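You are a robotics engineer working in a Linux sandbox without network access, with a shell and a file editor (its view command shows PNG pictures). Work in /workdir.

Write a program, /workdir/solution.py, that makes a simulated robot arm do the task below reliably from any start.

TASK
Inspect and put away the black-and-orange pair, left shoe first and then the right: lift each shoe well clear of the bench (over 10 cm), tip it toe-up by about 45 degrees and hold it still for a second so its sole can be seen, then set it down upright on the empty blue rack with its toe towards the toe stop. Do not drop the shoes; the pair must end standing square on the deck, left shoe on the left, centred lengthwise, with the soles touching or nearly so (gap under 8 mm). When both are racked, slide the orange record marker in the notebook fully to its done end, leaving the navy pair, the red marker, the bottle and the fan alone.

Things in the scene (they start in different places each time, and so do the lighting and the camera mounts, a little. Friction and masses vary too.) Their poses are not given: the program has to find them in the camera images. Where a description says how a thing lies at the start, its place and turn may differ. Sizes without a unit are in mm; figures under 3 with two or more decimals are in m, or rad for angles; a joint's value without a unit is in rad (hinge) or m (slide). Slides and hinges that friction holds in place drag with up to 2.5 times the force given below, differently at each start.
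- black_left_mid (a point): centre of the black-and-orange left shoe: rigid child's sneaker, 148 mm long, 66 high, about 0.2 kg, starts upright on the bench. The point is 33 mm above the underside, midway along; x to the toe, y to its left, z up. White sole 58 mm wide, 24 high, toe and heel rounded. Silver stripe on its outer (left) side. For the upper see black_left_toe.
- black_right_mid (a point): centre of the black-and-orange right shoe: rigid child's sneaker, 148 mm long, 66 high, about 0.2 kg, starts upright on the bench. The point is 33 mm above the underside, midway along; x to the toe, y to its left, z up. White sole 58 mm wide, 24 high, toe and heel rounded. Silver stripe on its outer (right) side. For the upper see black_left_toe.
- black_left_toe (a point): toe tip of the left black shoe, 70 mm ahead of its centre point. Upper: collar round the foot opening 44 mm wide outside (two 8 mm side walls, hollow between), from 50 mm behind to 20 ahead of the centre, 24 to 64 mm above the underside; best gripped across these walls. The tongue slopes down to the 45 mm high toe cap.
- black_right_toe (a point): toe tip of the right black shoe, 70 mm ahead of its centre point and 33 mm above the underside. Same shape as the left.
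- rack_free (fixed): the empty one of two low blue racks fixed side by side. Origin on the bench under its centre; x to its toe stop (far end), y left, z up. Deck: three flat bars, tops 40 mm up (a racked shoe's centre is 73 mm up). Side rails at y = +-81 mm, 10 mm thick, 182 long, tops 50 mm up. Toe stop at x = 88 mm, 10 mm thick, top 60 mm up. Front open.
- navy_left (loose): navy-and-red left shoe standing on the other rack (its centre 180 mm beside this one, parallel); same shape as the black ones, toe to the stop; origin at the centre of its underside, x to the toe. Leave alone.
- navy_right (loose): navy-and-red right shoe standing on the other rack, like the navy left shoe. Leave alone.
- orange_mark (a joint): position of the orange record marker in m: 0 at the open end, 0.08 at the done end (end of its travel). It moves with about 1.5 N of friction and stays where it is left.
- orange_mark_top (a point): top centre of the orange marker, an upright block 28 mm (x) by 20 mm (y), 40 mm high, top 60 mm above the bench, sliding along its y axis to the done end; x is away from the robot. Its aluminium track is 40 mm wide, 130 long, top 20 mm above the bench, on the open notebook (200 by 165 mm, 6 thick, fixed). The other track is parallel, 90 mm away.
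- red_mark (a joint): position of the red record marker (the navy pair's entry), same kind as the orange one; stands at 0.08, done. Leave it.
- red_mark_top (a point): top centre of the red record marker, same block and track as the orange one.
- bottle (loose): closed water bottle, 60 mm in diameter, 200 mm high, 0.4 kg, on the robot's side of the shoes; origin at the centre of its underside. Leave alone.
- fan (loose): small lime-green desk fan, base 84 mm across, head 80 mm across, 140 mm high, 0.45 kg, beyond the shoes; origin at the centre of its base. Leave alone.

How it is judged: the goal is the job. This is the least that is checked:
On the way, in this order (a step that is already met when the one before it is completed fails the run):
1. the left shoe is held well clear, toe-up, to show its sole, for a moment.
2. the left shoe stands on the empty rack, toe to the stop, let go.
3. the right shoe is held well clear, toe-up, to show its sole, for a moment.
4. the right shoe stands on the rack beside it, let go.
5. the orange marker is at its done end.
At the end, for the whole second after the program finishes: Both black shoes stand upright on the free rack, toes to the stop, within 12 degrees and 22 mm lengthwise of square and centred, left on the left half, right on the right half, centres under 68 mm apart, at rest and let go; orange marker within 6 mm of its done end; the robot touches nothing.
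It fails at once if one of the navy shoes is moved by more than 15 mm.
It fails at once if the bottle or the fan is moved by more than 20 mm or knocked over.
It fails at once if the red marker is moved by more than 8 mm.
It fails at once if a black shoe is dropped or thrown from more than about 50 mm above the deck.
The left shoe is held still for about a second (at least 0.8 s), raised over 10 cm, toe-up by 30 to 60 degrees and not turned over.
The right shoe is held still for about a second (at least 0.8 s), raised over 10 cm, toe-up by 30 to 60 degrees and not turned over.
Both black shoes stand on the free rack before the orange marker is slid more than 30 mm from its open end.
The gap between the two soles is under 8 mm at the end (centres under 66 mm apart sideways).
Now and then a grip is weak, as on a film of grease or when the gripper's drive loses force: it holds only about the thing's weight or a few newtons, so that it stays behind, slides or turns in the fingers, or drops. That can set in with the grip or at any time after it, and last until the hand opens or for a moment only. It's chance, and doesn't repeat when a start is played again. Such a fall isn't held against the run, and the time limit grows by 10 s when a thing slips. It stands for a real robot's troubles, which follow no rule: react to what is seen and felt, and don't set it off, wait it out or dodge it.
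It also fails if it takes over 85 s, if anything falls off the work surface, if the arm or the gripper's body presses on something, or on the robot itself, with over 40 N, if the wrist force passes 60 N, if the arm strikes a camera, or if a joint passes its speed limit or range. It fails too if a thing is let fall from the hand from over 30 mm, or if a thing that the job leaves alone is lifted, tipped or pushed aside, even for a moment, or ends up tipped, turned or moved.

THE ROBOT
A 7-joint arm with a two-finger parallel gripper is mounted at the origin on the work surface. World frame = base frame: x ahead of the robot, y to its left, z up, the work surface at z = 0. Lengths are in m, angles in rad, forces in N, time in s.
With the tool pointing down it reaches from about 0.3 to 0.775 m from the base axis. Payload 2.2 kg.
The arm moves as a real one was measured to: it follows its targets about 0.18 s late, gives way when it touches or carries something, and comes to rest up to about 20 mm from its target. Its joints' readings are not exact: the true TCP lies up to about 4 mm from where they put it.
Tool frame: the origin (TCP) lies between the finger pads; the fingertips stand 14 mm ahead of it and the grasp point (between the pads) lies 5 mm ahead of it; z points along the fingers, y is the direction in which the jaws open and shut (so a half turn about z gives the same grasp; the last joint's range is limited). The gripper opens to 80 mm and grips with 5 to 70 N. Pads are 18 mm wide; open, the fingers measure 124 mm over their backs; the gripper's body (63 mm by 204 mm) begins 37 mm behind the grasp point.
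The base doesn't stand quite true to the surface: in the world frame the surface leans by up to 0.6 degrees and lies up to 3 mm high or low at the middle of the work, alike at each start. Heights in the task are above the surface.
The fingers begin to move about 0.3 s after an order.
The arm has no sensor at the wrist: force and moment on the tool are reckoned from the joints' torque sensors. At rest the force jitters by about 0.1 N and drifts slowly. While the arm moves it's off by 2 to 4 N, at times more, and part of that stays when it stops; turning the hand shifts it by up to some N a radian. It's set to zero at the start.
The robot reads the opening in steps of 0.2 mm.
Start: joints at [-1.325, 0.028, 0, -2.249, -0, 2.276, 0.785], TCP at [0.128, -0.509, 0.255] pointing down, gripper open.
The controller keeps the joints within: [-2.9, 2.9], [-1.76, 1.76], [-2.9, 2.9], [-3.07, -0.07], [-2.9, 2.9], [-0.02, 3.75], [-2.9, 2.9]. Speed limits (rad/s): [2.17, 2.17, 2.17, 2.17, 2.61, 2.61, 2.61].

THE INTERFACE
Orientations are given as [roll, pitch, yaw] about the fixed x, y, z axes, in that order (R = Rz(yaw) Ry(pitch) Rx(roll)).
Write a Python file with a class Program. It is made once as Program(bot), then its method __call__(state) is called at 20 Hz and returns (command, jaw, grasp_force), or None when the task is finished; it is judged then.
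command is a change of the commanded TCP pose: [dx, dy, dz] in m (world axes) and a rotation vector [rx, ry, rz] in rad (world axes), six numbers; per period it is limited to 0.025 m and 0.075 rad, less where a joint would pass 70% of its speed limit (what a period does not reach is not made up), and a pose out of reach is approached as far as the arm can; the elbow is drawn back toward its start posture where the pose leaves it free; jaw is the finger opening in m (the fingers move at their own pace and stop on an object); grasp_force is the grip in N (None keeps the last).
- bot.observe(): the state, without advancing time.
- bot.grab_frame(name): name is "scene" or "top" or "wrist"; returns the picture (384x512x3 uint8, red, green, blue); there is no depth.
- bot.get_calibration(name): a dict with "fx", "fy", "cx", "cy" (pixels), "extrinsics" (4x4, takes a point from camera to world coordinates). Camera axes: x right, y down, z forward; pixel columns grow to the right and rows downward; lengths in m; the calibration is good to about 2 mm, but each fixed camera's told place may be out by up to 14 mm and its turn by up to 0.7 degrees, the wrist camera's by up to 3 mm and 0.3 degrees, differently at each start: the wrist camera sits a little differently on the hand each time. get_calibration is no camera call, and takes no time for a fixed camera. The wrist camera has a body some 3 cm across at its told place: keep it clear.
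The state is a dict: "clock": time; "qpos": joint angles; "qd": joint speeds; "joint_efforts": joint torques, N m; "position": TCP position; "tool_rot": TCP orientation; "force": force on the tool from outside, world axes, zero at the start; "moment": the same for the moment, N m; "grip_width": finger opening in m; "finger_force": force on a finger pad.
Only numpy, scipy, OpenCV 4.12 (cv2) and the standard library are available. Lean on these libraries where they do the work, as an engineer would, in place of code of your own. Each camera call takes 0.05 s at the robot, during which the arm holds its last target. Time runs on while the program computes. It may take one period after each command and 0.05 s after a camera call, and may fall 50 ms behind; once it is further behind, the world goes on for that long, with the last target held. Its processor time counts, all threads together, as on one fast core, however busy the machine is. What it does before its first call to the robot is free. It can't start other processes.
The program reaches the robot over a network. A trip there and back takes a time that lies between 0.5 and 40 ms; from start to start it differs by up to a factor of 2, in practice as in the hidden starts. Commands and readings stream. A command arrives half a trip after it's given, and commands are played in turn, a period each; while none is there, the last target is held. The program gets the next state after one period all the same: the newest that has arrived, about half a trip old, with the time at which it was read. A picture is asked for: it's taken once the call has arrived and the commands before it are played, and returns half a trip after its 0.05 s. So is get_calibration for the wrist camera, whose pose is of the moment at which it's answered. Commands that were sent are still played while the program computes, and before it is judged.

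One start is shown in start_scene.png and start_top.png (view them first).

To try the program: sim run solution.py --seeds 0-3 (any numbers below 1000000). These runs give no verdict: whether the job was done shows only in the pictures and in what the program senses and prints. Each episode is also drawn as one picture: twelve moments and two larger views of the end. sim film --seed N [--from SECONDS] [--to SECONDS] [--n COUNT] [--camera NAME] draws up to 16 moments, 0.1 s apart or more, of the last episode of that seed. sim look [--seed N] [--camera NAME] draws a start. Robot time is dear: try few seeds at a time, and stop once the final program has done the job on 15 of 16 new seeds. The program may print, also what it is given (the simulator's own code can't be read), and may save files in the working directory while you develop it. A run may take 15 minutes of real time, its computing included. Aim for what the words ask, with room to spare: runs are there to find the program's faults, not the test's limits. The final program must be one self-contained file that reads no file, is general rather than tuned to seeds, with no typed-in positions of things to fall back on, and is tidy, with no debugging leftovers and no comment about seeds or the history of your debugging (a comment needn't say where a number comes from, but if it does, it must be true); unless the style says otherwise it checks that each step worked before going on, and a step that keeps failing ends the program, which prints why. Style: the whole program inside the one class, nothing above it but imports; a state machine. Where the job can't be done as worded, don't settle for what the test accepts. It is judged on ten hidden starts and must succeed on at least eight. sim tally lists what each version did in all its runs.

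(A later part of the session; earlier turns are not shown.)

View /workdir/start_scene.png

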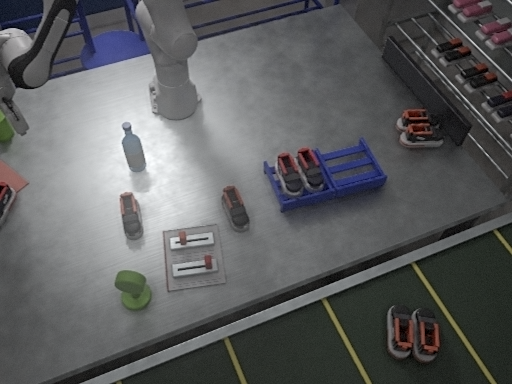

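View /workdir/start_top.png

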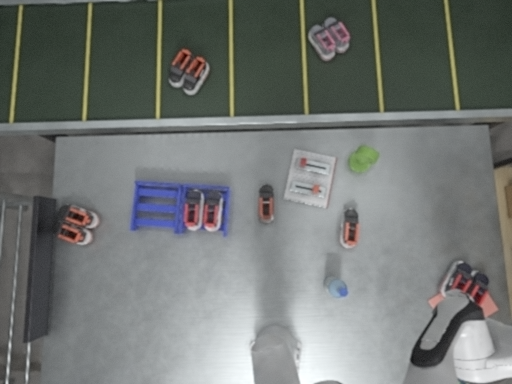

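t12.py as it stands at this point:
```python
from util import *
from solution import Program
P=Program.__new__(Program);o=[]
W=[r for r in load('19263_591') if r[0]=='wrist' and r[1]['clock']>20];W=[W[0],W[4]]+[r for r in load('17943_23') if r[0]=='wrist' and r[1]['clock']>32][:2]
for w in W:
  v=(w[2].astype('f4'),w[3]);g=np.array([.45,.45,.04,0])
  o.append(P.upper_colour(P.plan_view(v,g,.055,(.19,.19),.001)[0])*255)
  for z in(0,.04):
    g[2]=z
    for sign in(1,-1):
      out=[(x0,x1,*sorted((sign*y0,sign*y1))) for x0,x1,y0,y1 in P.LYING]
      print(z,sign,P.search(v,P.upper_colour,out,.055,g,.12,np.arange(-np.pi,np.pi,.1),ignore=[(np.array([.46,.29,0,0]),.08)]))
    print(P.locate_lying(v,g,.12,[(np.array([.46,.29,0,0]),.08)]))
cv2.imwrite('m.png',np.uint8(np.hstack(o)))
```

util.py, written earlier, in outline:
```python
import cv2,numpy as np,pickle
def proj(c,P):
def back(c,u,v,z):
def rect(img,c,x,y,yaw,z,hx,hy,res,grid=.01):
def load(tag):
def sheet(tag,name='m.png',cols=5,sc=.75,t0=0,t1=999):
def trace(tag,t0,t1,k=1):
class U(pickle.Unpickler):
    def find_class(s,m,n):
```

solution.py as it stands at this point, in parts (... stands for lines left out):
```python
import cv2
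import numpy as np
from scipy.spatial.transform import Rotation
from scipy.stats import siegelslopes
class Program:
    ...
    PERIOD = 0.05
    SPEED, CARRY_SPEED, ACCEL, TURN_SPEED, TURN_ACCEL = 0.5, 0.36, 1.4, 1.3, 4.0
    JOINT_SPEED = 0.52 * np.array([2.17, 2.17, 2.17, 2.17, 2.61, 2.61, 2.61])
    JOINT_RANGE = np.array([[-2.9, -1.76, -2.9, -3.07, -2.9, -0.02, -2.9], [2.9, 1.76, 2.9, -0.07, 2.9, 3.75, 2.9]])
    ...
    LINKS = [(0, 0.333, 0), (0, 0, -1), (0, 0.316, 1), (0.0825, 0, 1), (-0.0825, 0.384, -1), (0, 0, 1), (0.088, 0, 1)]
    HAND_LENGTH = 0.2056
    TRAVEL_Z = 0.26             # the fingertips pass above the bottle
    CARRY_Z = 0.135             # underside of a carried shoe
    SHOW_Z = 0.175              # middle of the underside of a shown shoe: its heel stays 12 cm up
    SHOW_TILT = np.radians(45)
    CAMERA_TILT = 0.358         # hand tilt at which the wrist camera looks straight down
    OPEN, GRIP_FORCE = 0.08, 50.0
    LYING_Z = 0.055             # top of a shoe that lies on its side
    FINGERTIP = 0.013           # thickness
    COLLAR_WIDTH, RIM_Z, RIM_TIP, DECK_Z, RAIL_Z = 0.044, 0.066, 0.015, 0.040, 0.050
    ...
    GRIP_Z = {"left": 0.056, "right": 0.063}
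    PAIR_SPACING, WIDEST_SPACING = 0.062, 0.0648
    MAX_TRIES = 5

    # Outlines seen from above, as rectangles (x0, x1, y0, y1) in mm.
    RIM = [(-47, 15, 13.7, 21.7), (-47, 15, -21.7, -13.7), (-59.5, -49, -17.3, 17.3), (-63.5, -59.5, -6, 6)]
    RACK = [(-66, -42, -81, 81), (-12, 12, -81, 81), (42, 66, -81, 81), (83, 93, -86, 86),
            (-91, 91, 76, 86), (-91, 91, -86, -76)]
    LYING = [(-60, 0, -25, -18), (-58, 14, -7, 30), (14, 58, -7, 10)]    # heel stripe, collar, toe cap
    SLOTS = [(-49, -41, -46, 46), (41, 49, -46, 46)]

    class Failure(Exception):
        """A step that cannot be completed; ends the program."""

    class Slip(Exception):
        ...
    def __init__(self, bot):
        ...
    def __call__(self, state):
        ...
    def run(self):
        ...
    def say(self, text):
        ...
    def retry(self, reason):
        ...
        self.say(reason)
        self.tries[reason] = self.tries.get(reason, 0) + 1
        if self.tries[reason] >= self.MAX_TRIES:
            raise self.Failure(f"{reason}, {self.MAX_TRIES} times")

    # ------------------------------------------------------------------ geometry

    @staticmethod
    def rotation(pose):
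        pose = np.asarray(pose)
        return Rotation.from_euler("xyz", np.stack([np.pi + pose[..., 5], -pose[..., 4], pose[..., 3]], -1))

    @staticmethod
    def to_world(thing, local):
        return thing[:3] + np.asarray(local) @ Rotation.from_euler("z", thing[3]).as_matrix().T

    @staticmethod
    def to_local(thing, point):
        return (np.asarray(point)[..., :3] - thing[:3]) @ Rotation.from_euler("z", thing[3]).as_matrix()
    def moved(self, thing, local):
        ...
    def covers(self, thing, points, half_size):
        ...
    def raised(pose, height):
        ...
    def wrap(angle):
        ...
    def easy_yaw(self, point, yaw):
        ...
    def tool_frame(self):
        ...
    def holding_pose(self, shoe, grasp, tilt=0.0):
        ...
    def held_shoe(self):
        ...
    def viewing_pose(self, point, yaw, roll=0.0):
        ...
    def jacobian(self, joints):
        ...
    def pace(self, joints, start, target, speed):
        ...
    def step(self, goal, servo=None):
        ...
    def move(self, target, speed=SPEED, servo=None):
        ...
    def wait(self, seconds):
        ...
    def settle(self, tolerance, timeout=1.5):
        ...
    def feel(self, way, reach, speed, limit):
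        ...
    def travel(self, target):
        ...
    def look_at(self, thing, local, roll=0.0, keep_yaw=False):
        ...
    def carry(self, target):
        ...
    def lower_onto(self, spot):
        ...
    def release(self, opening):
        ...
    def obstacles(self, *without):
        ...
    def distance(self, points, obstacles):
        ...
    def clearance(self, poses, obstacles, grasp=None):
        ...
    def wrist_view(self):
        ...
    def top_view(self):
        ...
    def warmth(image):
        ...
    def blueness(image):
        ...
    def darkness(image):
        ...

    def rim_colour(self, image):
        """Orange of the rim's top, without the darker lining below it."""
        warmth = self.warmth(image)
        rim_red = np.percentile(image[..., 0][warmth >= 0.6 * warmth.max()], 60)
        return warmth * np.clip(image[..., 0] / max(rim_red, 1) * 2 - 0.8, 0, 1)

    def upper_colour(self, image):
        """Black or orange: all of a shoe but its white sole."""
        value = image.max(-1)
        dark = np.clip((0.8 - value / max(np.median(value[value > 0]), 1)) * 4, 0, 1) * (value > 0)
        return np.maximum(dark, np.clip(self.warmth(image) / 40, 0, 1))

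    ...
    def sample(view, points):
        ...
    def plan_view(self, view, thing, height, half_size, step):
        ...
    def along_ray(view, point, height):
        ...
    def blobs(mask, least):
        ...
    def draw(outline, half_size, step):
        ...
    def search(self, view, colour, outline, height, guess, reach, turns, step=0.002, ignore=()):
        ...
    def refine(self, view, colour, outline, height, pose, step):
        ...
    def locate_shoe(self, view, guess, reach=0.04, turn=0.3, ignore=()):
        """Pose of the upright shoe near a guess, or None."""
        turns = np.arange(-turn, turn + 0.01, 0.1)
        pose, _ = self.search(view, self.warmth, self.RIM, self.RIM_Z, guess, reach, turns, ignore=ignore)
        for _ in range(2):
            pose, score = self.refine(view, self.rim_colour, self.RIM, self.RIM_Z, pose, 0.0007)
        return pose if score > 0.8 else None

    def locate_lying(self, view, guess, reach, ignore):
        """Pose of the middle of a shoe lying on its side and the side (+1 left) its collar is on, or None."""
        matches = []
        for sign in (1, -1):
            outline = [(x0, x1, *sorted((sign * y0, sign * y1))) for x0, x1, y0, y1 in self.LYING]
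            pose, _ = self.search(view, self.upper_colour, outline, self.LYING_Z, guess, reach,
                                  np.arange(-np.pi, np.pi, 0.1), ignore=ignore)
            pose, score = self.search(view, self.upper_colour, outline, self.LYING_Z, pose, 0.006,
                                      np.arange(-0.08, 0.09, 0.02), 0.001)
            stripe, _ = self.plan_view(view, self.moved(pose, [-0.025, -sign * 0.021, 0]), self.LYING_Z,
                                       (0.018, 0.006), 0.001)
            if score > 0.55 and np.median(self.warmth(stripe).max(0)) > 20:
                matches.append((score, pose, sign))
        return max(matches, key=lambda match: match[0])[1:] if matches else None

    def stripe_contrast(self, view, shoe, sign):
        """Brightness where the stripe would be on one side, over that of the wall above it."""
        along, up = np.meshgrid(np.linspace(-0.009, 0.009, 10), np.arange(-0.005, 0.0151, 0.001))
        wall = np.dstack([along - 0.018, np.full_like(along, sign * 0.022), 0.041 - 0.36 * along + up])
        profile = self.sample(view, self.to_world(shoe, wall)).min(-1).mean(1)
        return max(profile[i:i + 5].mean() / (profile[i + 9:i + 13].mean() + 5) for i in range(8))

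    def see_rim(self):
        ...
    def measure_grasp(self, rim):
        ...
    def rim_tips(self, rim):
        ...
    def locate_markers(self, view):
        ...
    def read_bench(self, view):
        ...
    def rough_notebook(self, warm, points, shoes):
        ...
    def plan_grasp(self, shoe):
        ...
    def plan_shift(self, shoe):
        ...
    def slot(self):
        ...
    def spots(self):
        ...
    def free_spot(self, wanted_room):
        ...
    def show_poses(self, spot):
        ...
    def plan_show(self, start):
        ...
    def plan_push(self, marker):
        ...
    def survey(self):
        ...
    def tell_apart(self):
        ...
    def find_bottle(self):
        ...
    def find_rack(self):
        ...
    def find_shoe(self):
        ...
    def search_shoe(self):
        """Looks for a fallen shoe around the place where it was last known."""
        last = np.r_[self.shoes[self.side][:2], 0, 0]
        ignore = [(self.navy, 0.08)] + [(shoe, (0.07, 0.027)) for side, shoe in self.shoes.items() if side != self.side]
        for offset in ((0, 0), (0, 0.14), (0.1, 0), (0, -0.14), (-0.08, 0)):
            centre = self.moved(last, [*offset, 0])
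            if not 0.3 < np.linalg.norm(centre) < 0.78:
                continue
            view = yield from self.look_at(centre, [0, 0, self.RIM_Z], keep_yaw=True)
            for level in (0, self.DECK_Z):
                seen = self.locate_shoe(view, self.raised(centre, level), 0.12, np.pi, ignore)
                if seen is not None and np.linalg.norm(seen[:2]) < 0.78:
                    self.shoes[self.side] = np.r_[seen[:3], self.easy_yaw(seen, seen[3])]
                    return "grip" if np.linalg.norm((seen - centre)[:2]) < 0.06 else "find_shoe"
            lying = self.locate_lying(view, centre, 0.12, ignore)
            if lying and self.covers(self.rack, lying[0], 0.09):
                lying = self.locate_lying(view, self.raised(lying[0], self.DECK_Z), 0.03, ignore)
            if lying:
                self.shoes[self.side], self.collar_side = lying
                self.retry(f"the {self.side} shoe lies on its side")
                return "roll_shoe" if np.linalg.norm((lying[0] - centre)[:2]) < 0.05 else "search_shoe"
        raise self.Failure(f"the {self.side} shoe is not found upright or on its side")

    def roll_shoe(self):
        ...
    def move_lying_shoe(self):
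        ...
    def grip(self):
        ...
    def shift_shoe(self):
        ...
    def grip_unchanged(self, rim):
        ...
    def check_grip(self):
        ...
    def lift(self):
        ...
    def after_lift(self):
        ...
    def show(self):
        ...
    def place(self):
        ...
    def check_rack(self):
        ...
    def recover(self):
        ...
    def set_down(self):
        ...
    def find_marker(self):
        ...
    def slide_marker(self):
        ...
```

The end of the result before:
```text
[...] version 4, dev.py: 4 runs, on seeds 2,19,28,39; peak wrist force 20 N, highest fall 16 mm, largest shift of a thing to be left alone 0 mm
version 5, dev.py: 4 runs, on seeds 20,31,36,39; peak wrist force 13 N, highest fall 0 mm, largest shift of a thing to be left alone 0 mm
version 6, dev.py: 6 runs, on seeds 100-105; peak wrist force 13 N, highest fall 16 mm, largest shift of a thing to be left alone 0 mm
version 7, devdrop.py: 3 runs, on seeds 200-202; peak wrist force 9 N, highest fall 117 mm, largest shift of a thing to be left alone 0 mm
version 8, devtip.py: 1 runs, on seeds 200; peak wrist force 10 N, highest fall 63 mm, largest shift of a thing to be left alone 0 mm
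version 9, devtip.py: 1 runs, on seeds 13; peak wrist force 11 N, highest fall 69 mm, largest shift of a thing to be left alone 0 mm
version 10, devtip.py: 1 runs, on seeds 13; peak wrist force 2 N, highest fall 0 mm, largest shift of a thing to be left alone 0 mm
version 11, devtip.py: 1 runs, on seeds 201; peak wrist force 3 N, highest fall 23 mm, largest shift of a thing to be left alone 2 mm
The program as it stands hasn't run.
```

```bash
cd /workdir && sed -n '645,655p;896,1100p' solution.py; wc -l solution.py; python t12.py
```

View /workdir/m.png

```text
        risk = 30 * np.maximum(0.13 - room, 0)
        options = []
        # Tipping across the arm's plane keeps the wrist away from its straight, singular pose.
        for turn in (-0.85, 1.15, 1.5):
            spots = np.column_stack([points[:, :2], np.full(len(points), self.SHOW_Z),
                                     np.arctan2(points[:, 1], points[:, 0]) + turn])
            cost = risk + sum(np.maximum(np.linalg.norm(spots[:, :2] - pose[:2], axis=1) / self.CARRY_SPEED,
                                         np.abs(spots[:, 3] - pose[3]) / self.TURN_SPEED) for pose in (start, end)) * 1.6
            wanted = len(options) + 4
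            for index in np.argsort(cost)[:120:3]:
                level, tipped = self.show_poses(spots[index])
        yield from self.wait(0.45)
        self.check_grip()
        yield from self.wait(1.1)
        self.check_grip()
        tilt = np.arcsin(self.tool_frame()[2, 0]) - self.grasp[2]
        if abs(tilt - self.SHOW_TILT) > 0.14 or self.state["position"][2] < tipped[2] - 0.018:
            self.retry("the arm does not reach the showing pose")
            return "show"
        self.shown.add(self.side)
        yield from self.move(level)
        self.check_grip()
        return "place"

    def place(self):
        end = self.holding_pose(self.slot(), self.grasp)
        yield from self.carry(self.raised(end, self.CARRY_Z - self.DECK_Z))
        yield from self.wait(0.2)
        self.check_grip()
        self.least_force = 0.0
        if (yield from self.settle(0.004, 0.8)) > 0.01:
            self.retry("the arm does not reach the rack")
            return "place"
        yield from self.move(self.raised(end, 0.02), 0.12, (1, 1, 0))
        touched = yield from self.feel([0, 0, -1], 0.06, 0.03, 4.5)
        if not touched or self.state["position"][2] > end[2] + 0.012:
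            self.retry(f"the {self.side} shoe does not come down on the deck")
            self.aim -= [0.002, 0.0015, 0]
            yield from self.move(self.raised(end, 0.045), 0.2)
            return "place"
        self.shoes[self.side] = self.held_shoe()
        yield from self.release(self.COLLAR_WIDTH + (0.012 if self.side == "left" else 0.004))
        return "check_rack"

    def check_rack(self):
        """Checks that the shoes put down so far stand square, centred and close together."""
        view = yield from self.look_at(self.rack, [-0.02, 0, self.DECK_Z + self.RIM_Z])
        for side in ("left", "right")[:1 + (self.side == "right")]:
            put, seen = self.shoes[side], self.locate_shoe(view, self.shoes[side], 0.024)
            if seen is None:
                self.side = side
                self.retry(f"the {side} shoe is not seen on the rack")
                return "search_shoe"
            self.shoes[side] = seen
            along, across, up = self.to_local(self.rack, seen)
            if self.side == "left":
                self.aim[1] = np.clip(self.to_local(self.rack, put)[1] - across, -0.005, 0.005)
            if side == "left":
                beside = 0.02 < across < 0.043
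            else:
                beside = self.to_local(self.rack, self.shoes["left"])[1] - across < self.WIDEST_SPACING
            square = abs(along) < 0.013 and abs(self.wrap(seen[3] - self.rack[3])) < 0.1
            if not (beside and square and abs(up - self.DECK_Z) < 0.012):
                self.side = side
                self.retry(f"the {side} shoe does not stand right")
                return "grip"
        if self.side == "right":
            return "find_marker"
        self.side = "right"
        return "check_rack" if "right" in self.shown else "find_shoe"

    def recover(self):
        """After a slip: looks for the shoe if it is gone, and puts it down unless the grip is sound again."""
        self.holding = False
        self.retry(self.trouble)
        self.shoes[self.side] = self.held_shoe()
        yield from self.wait(self.PERIOD)
        rim = self.see_rim()
        if self.state["grip_width"] < self.COLLAR_WIDTH - 0.006:
            self.jaw = self.OPEN
            return "search_shoe"
        self.holding = True
        if self.grip_unchanged(rim) and self.state["finger_force"] > 0.8 * self.GRIP_FORCE:
            return "lift" if self.goal[2] < self.lifted[2] - 0.01 else self.after_lift()
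        measured = None if self.grip_unchanged(rim) else self.measure_grasp(rim)
        if measured is not None:
            self.grasp = np.clip(measured[0], [-0.03, 0.045, -0.4], [0.02, 0.08, 0.8])
        self.least_force = 0.0
        return "set_down"

    def set_down(self):
        """Stands the shoe on its slot, where it came from or on free bench, whichever is at hand, and lets go."""
        here = self.held_shoe()
        at_slot = self.side in self.shown and np.linalg.norm((here - self.slot())[:2]) < 0.06
        at_origin = np.linalg.norm((here - self.picked_from)[:2]) < 0.03 and abs(here[3] - self.picked_from[3]) < 0.2
        yield from self.lower_onto(self.slot() if at_slot else self.picked_from if at_origin else self.free_spot(0.085))
        yield from self.release(self.COLLAR_WIDTH + 0.006)
        return "check_rack" if at_slot else "find_shoe"

    def find_marker(self):
        """Finds the markers; the job is done once the orange one is level with the red one."""
        view = yield from self.look_at(self.notebook, [0, 0, 0.04], keep_yaw=True)
        markers = self.locate_markers(view)
        if markers is None:
            self.retry("the markers are not seen")
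            return "find_marker"
        self.marker, red = markers
        if red[1] - self.marker[1] < 0.0035:
            return "done"
        return "slide_marker"

    def slide_marker(self):
        if self.marker[1] > 0:
            self.retry("the orange marker is short of its done end")
        self.jaw = 0.0
        room, start, way = self.plan_push(self.marker)
        if room < 0:
            raise self.Failure("no room for the hand at the orange marker")
        yield from self.travel(self.raised(start, 0.13))
        yield from self.move(start, 0.2, (1, 1, 0))
        yield from self.settle(0.005, 0.6)
        if not (yield from self.feel(way, 0.1 - self.marker[1], 0.06, 11)):
            self.retry("the end of the track is not felt")
        yield from self.move(self.goal - np.r_[way * 0.018, 0, 0, 0])
        yield from self.wait(0.15)
        return "find_marker"
1010 solution.py
0 1 (array([ 0.348 ,  0.564 ,  0.    , -0.0416]), 0.6636284589767456)
0 -1 (array([0.338 , 0.33  , 0.    , 0.6584]), 0.6342277526855469)
None
0.04 1 (array([ 0.418 ,  0.458 ,  0.04  , -0.0416]), 0.6064017415046692)
0.04 -1 (array([0.35  , 0.36  , 0.04  , 0.7584]), 0.5920649766921997)
(array([ 0.419 ,  0.457 ,  0.04  , -0.0616]), 1)
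0 1 (array([ 0.412 ,  0.45  ,  0.    , -0.0416]), 0.5120255947113037)
0 -1 (array([ 0.392 ,  0.458 ,  0.    , -2.6416]), 0.4946907162666321)
None
0.04 1 (array([ 0.416 ,  0.456 ,  0.04  , -0.0416]), 0.5531878471374512)
0.04 -1 (array([0.374 , 0.462 , 0.04  , 2.9584]), 0.5069690942764282)
(array([ 0.415 ,  0.456 ,  0.04  , -0.0216]), 1)
0 1 (array([0.398 , 0.472 , 0.    , 0.0584]), 0.6407902240753174)
0 -1 (array([0.392 , 0.5   , 0.    , 0.2584]), 0.5381760001182556)
(array([0.3969, 0.4729, 0.    , 0.0984]), 1)
0.04 1 (array([0.41  , 0.462 , 0.04  , 0.0584]), 0.6910080909729004)
0.04 -1 (array([ 0.41  ,  0.476 ,  0.04  , -0.1416]), 0.5369404554367065)
(array([0.4101, 0.461 , 0.04  , 0.0384]), 1)
0 1 (array([0.396 , 0.456 , 0.    , 0.1584]), 0.5661426186561584)
0 -1 (array([0.346 , 0.454 , 0.    , 3.0584]), 0.5374654531478882)
None
0.04 1 (array([0.408 , 0.462 , 0.04  , 0.0584]), 0.6254110336303711)
0.04 -1 (array([0.33  , 0.57  , 0.04  , 0.3584]), 0.6027750968933105)
(array([0.4079, 0.463 , 0.04  , 0.0784]), 1)
```

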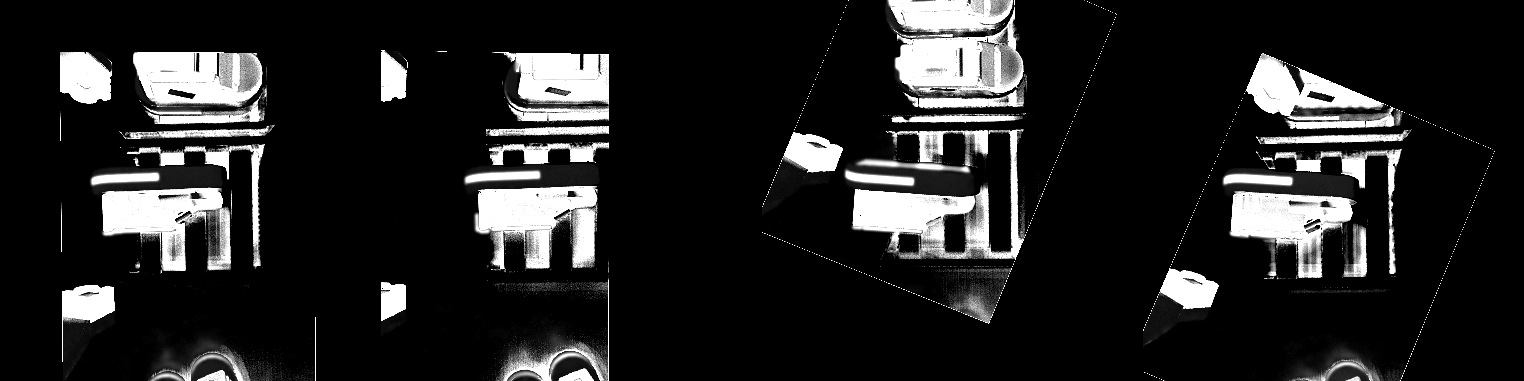

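```bash
cd /workdir && cat > t13.py <<'E'
from util import *
from solution import Program
P=Program.__new__(Program);o=[]
W=[r for r in load('19263_591') if r[0]=='wrist' and r[1]['clock']>20];W=[W[0],W[4]]+[r for r in load('17943_23') if r[0]=='wrist' and r[1]['clock']>32][:2]
G=[[.419,.457,.04,-.05],[.415,.456,.04,-.02],[.41,.461,.04,.04],[.408,.463,.04,.07]]
for w,g in zip(W,G):
  v=(w[2].astype('f4'),w[3]);g=np.array(g)
  p=P.plan_view(v,g,.055,(.09,.06),.0004)[0]
  a=np.ascontiguousarray(p[...,::-1]).astype('u1');b=cv2.cvtColor(np.clip(P.warmth(p)*3,0,255).astype('u1'),cv2.COLOR_GRAY2BGR)
  for i in(a,b):
    for x in range(-8,9):
      for y in range(-5,6): cv2.circle(i,(225+25*x,150+25*y),1,(0,255,255) if x*y==0 else (0,255,0),-1)
  o.append(np.vstack([a,b]))
cv2.imwrite('m.png',np.hstack(o))
E
python t13.py
```

View /workdir/m.png

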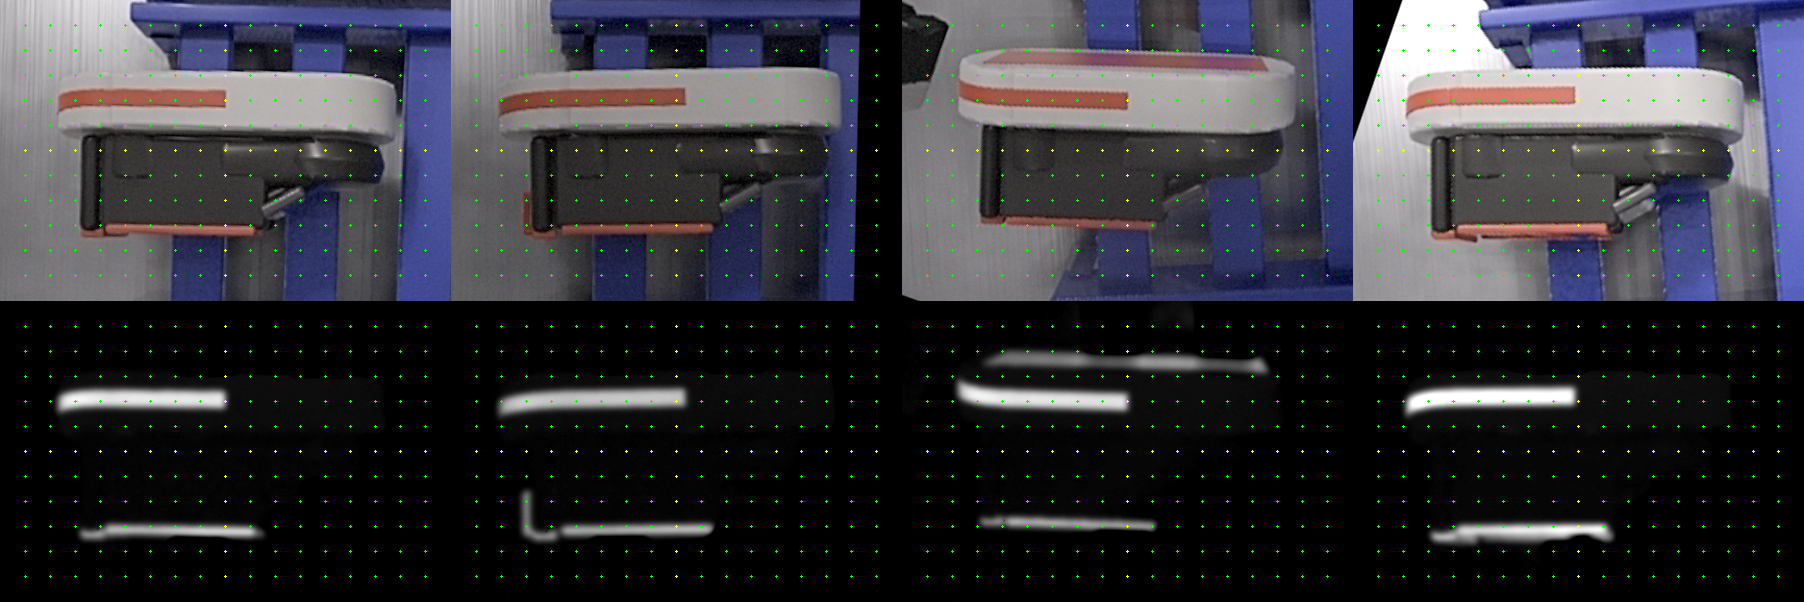

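```bash
cd /workdir && cat > e1.py <<'E'
exec(open('ed.py').read())
rep("""    LYING = [(-60, 0, -25, -18), (-58, 14, -7, 30), (14, 58, -7, 10)]    # heel stripe, collar, toe cap""",
    """    LYING = [(-66, 0, -25, -17), (-50, 13, 28, 33)]     # the sole's stripe and the rim of a shoe on its side""")
between("    def upper_colour(self","    @staticmethod\n    def sample","")
between("    def locate_lying(self","    def stripe_contrast",'''    def locate_lying(self, view, guess, reach, ignore):
        """Pose of the middle of a shoe lying on its side and the side (+1 left) its collar is on, or None."""
        matches = []
        for level, sign in ((0, 1), (0, -1), (self.DECK_Z, 1), (self.DECK_Z, -1)):
            outline = [(x0, x1, *sorted((sign * y0, sign * y1))) for x0, x1, y0, y1 in self.LYING]
            pose, _ = self.search(view, self.warmth, outline, self.LYING_Z, self.raised(guess, level), reach,
                                  np.arange(-np.pi, np.pi, 0.08), ignore=ignore)
            pose, score = self.search(view, self.warmth, outline, self.LYING_Z, pose, 0.006,
                                      np.arange(-0.06, 0.07, 0.02), 0.001)
            sole, collar = (self.plan_view(view, self.moved(pose, [x, sign * y, 0]), self.LYING_Z, (0.015, 0.006),
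                                           0.001)[0].mean() for x, y in ((0.025, -0.021), (-0.02, 0.01)))
            if score > 0.6 and sole > 1.5 * collar and (level > 0) == self.covers(self.rack, pose, 0.1):
                matches.append((score, pose, sign))
        return max(matches, key=lambda match: match[0])[1:] if matches else None

''')
rep("""            if lying and self.covers(self.rack, lying[0], 0.09):
                lying = self.locate_lying(view, self.raised(lying[0], self.DECK_Z), 0.03, ignore)
""","")
save()
E
python e1.py; cat > t12.py <<'E'
from util import *
import time
from solution import Program
cv2.setNumThreads(1)
P=Program.__new__(Program);P.rack=np.array([.46,.47,0,0])
W=[r for r in load('19263_591') if r[0]=='wrist' and r[1]['clock']>20]+[r for r in load('17943_23') if r[0]=='wrist' and r[1]['clock']>32]
S=P.search
def sp(*a,**k):
    r=S(*a,**k)
    if a[5]<.01: print('    ',r)
    return r
P.search=sp
for w in W:
  v=(w[2].astype('f4'),w[3]);g=np.array([.45,.45,0,0]);t=time.time()
  print(P.locate_lying(v,g,.12,[(np.array([.46,.29,0,0]),.08)]),time.time()-t)
E
python t12.py
```

```text
     (array([0.336 , 0.4113, 0.    , 3.0784]), 0.7216875553131104)
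     (array([ 0.405 ,  0.4081,  0.    , -0.0416]), 0.701434314250946)
     (array([ 0.419 ,  0.458 ,  0.04  , -0.0416]), 0.9433531165122986)
     (array([0.354 , 0.461 , 0.04  , 3.0784]), 0.831912100315094)
(array([ 0.419 ,  0.458 ,  0.04  , -0.0416]), 1) 0.31233787536621094
     (array([0.359 , 0.457 , 0.    , 3.0784]), 0.5669602155685425)
     (array([ 0.425 ,  0.453 ,  0.    , -0.0616]), 0.5764326453208923)
     (array([0.3599, 0.4788, 0.04  , 3.0384]), 0.5765618681907654)
     (array([ 0.4239,  0.4712,  0.04  , -0.1416]), 0.5699931979179382)
None 0.3188741207122803
     (array([0.409 , 0.47  , 0.    , 3.1184]), 0.4259093999862671)
     (array([ 0.4611,  0.4673,  0.    , -0.0616]), 0.4581228196620941)
     (array([0.4239, 0.3517, 0.04  , 3.1584]), 0.5754770636558533)
     (array([ 0.477 ,  0.352 ,  0.04  , -0.0016]), 0.5729489922523499)
None 0.29484105110168457
     (array([0.4269, 0.5318, 0.    , 0.0784]), 0.48430365324020386)
     (array([0.3661, 0.5319, 0.    , 3.0384]), 0.5940998196601868)
     (array([ 0.423 ,  0.456 ,  0.04  , -0.0416]), 0.547452449798584)
     (array([ 0.475 ,  0.396 ,  0.04  , -0.0216]), 0.2295185923576355)
None 0.31841397285461426
     (array([0.34  , 0.4111, 0.    , 3.0784]), 0.7059998512268066)
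     (array([ 0.426 ,  0.406 ,  0.    , -0.0416]), 0.6946373581886292)
     (array([ 0.416 ,  0.456 ,  0.04  , -0.0416]), 0.9019533395767212)
     (array([0.353 , 0.459 , 0.04  , 3.0784]), 0.8204832673072815)
(array([ 0.416 ,  0.456 ,  0.04  , -0.0416]), 1) 0.29006338119506836
     (array([ 0.3321,  0.4227,  0.    , -3.0416]), 0.66700679063797)
     (array([ 0.3271,  0.4646,  0.    , -3.0416]), 0.6304306983947754)
     (array([0.409 , 0.4601, 0.04  , 0.0384]), 0.777174711227417)
     (array([ 0.3439,  0.4572,  0.04  , -3.0816]), 0.7594649195671082)
(array([0.409 , 0.4601, 0.04  , 0.0384]), 1) 0.2809724807739258
     (array([ 0.3319,  0.4045,  0.    , -3.0816]), 0.7153907418251038)
     (array([0.398 , 0.4076, 0.    , 0.0384]), 0.6967312097549438)
     (array([0.4069, 0.4631, 0.04  , 0.0784]), 0.8987693786621094)
     (array([ 0.3418,  0.46  ,  0.04  , -3.1216]), 0.7912410497665405)
(array([0.4069, 0.4631, 0.04  , 0.0784]), 1) 0.28509998321533203
     (array([ 0.3399,  0.485 ,  0.    , -3.0816]), 0.7145580053329468)
     (array([ 0.3378,  0.5282,  0.    , -3.1016]), 0.6857210993766785)
     (array([ 0.3611,  0.4669,  0.04  , -3.0416]), 0.6312964558601379)
     (array([ 0.359 ,  0.5101,  0.04  , -3.0816]), 0.6181671619415283)
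None 0.2904963493347168
     (array([0.4675, 0.469 , 0.    , 0.2584]), 0.5291519165039062)
     (array([ 0.3674,  0.4387,  0.    , -2.8016]), 0.5411290526390076)
     (array([0.4642, 0.4416, 0.04  , 0.2784]), 0.5942522287368774)
     (array([0.4775, 0.4041, 0.04  , 0.3184]), 0.34219157695770264)
None 0.29641199111938477
     (array([ 0.337 ,  0.4201,  0.    , -3.0416]), 0.6440456509590149)
     (array([ 0.3318,  0.4613,  0.    , -3.0216]), 0.6328766345977783)
     (array([0.405 , 0.4581, 0.04  , 0.0584]), 0.7459151148796082)
     (array([ 0.3361,  0.4527,  0.04  , -3.0416]), 0.7005125284194946)
(array([0.405 , 0.4581, 0.04  , 0.0584]), 1) 0.3033723831176758
```

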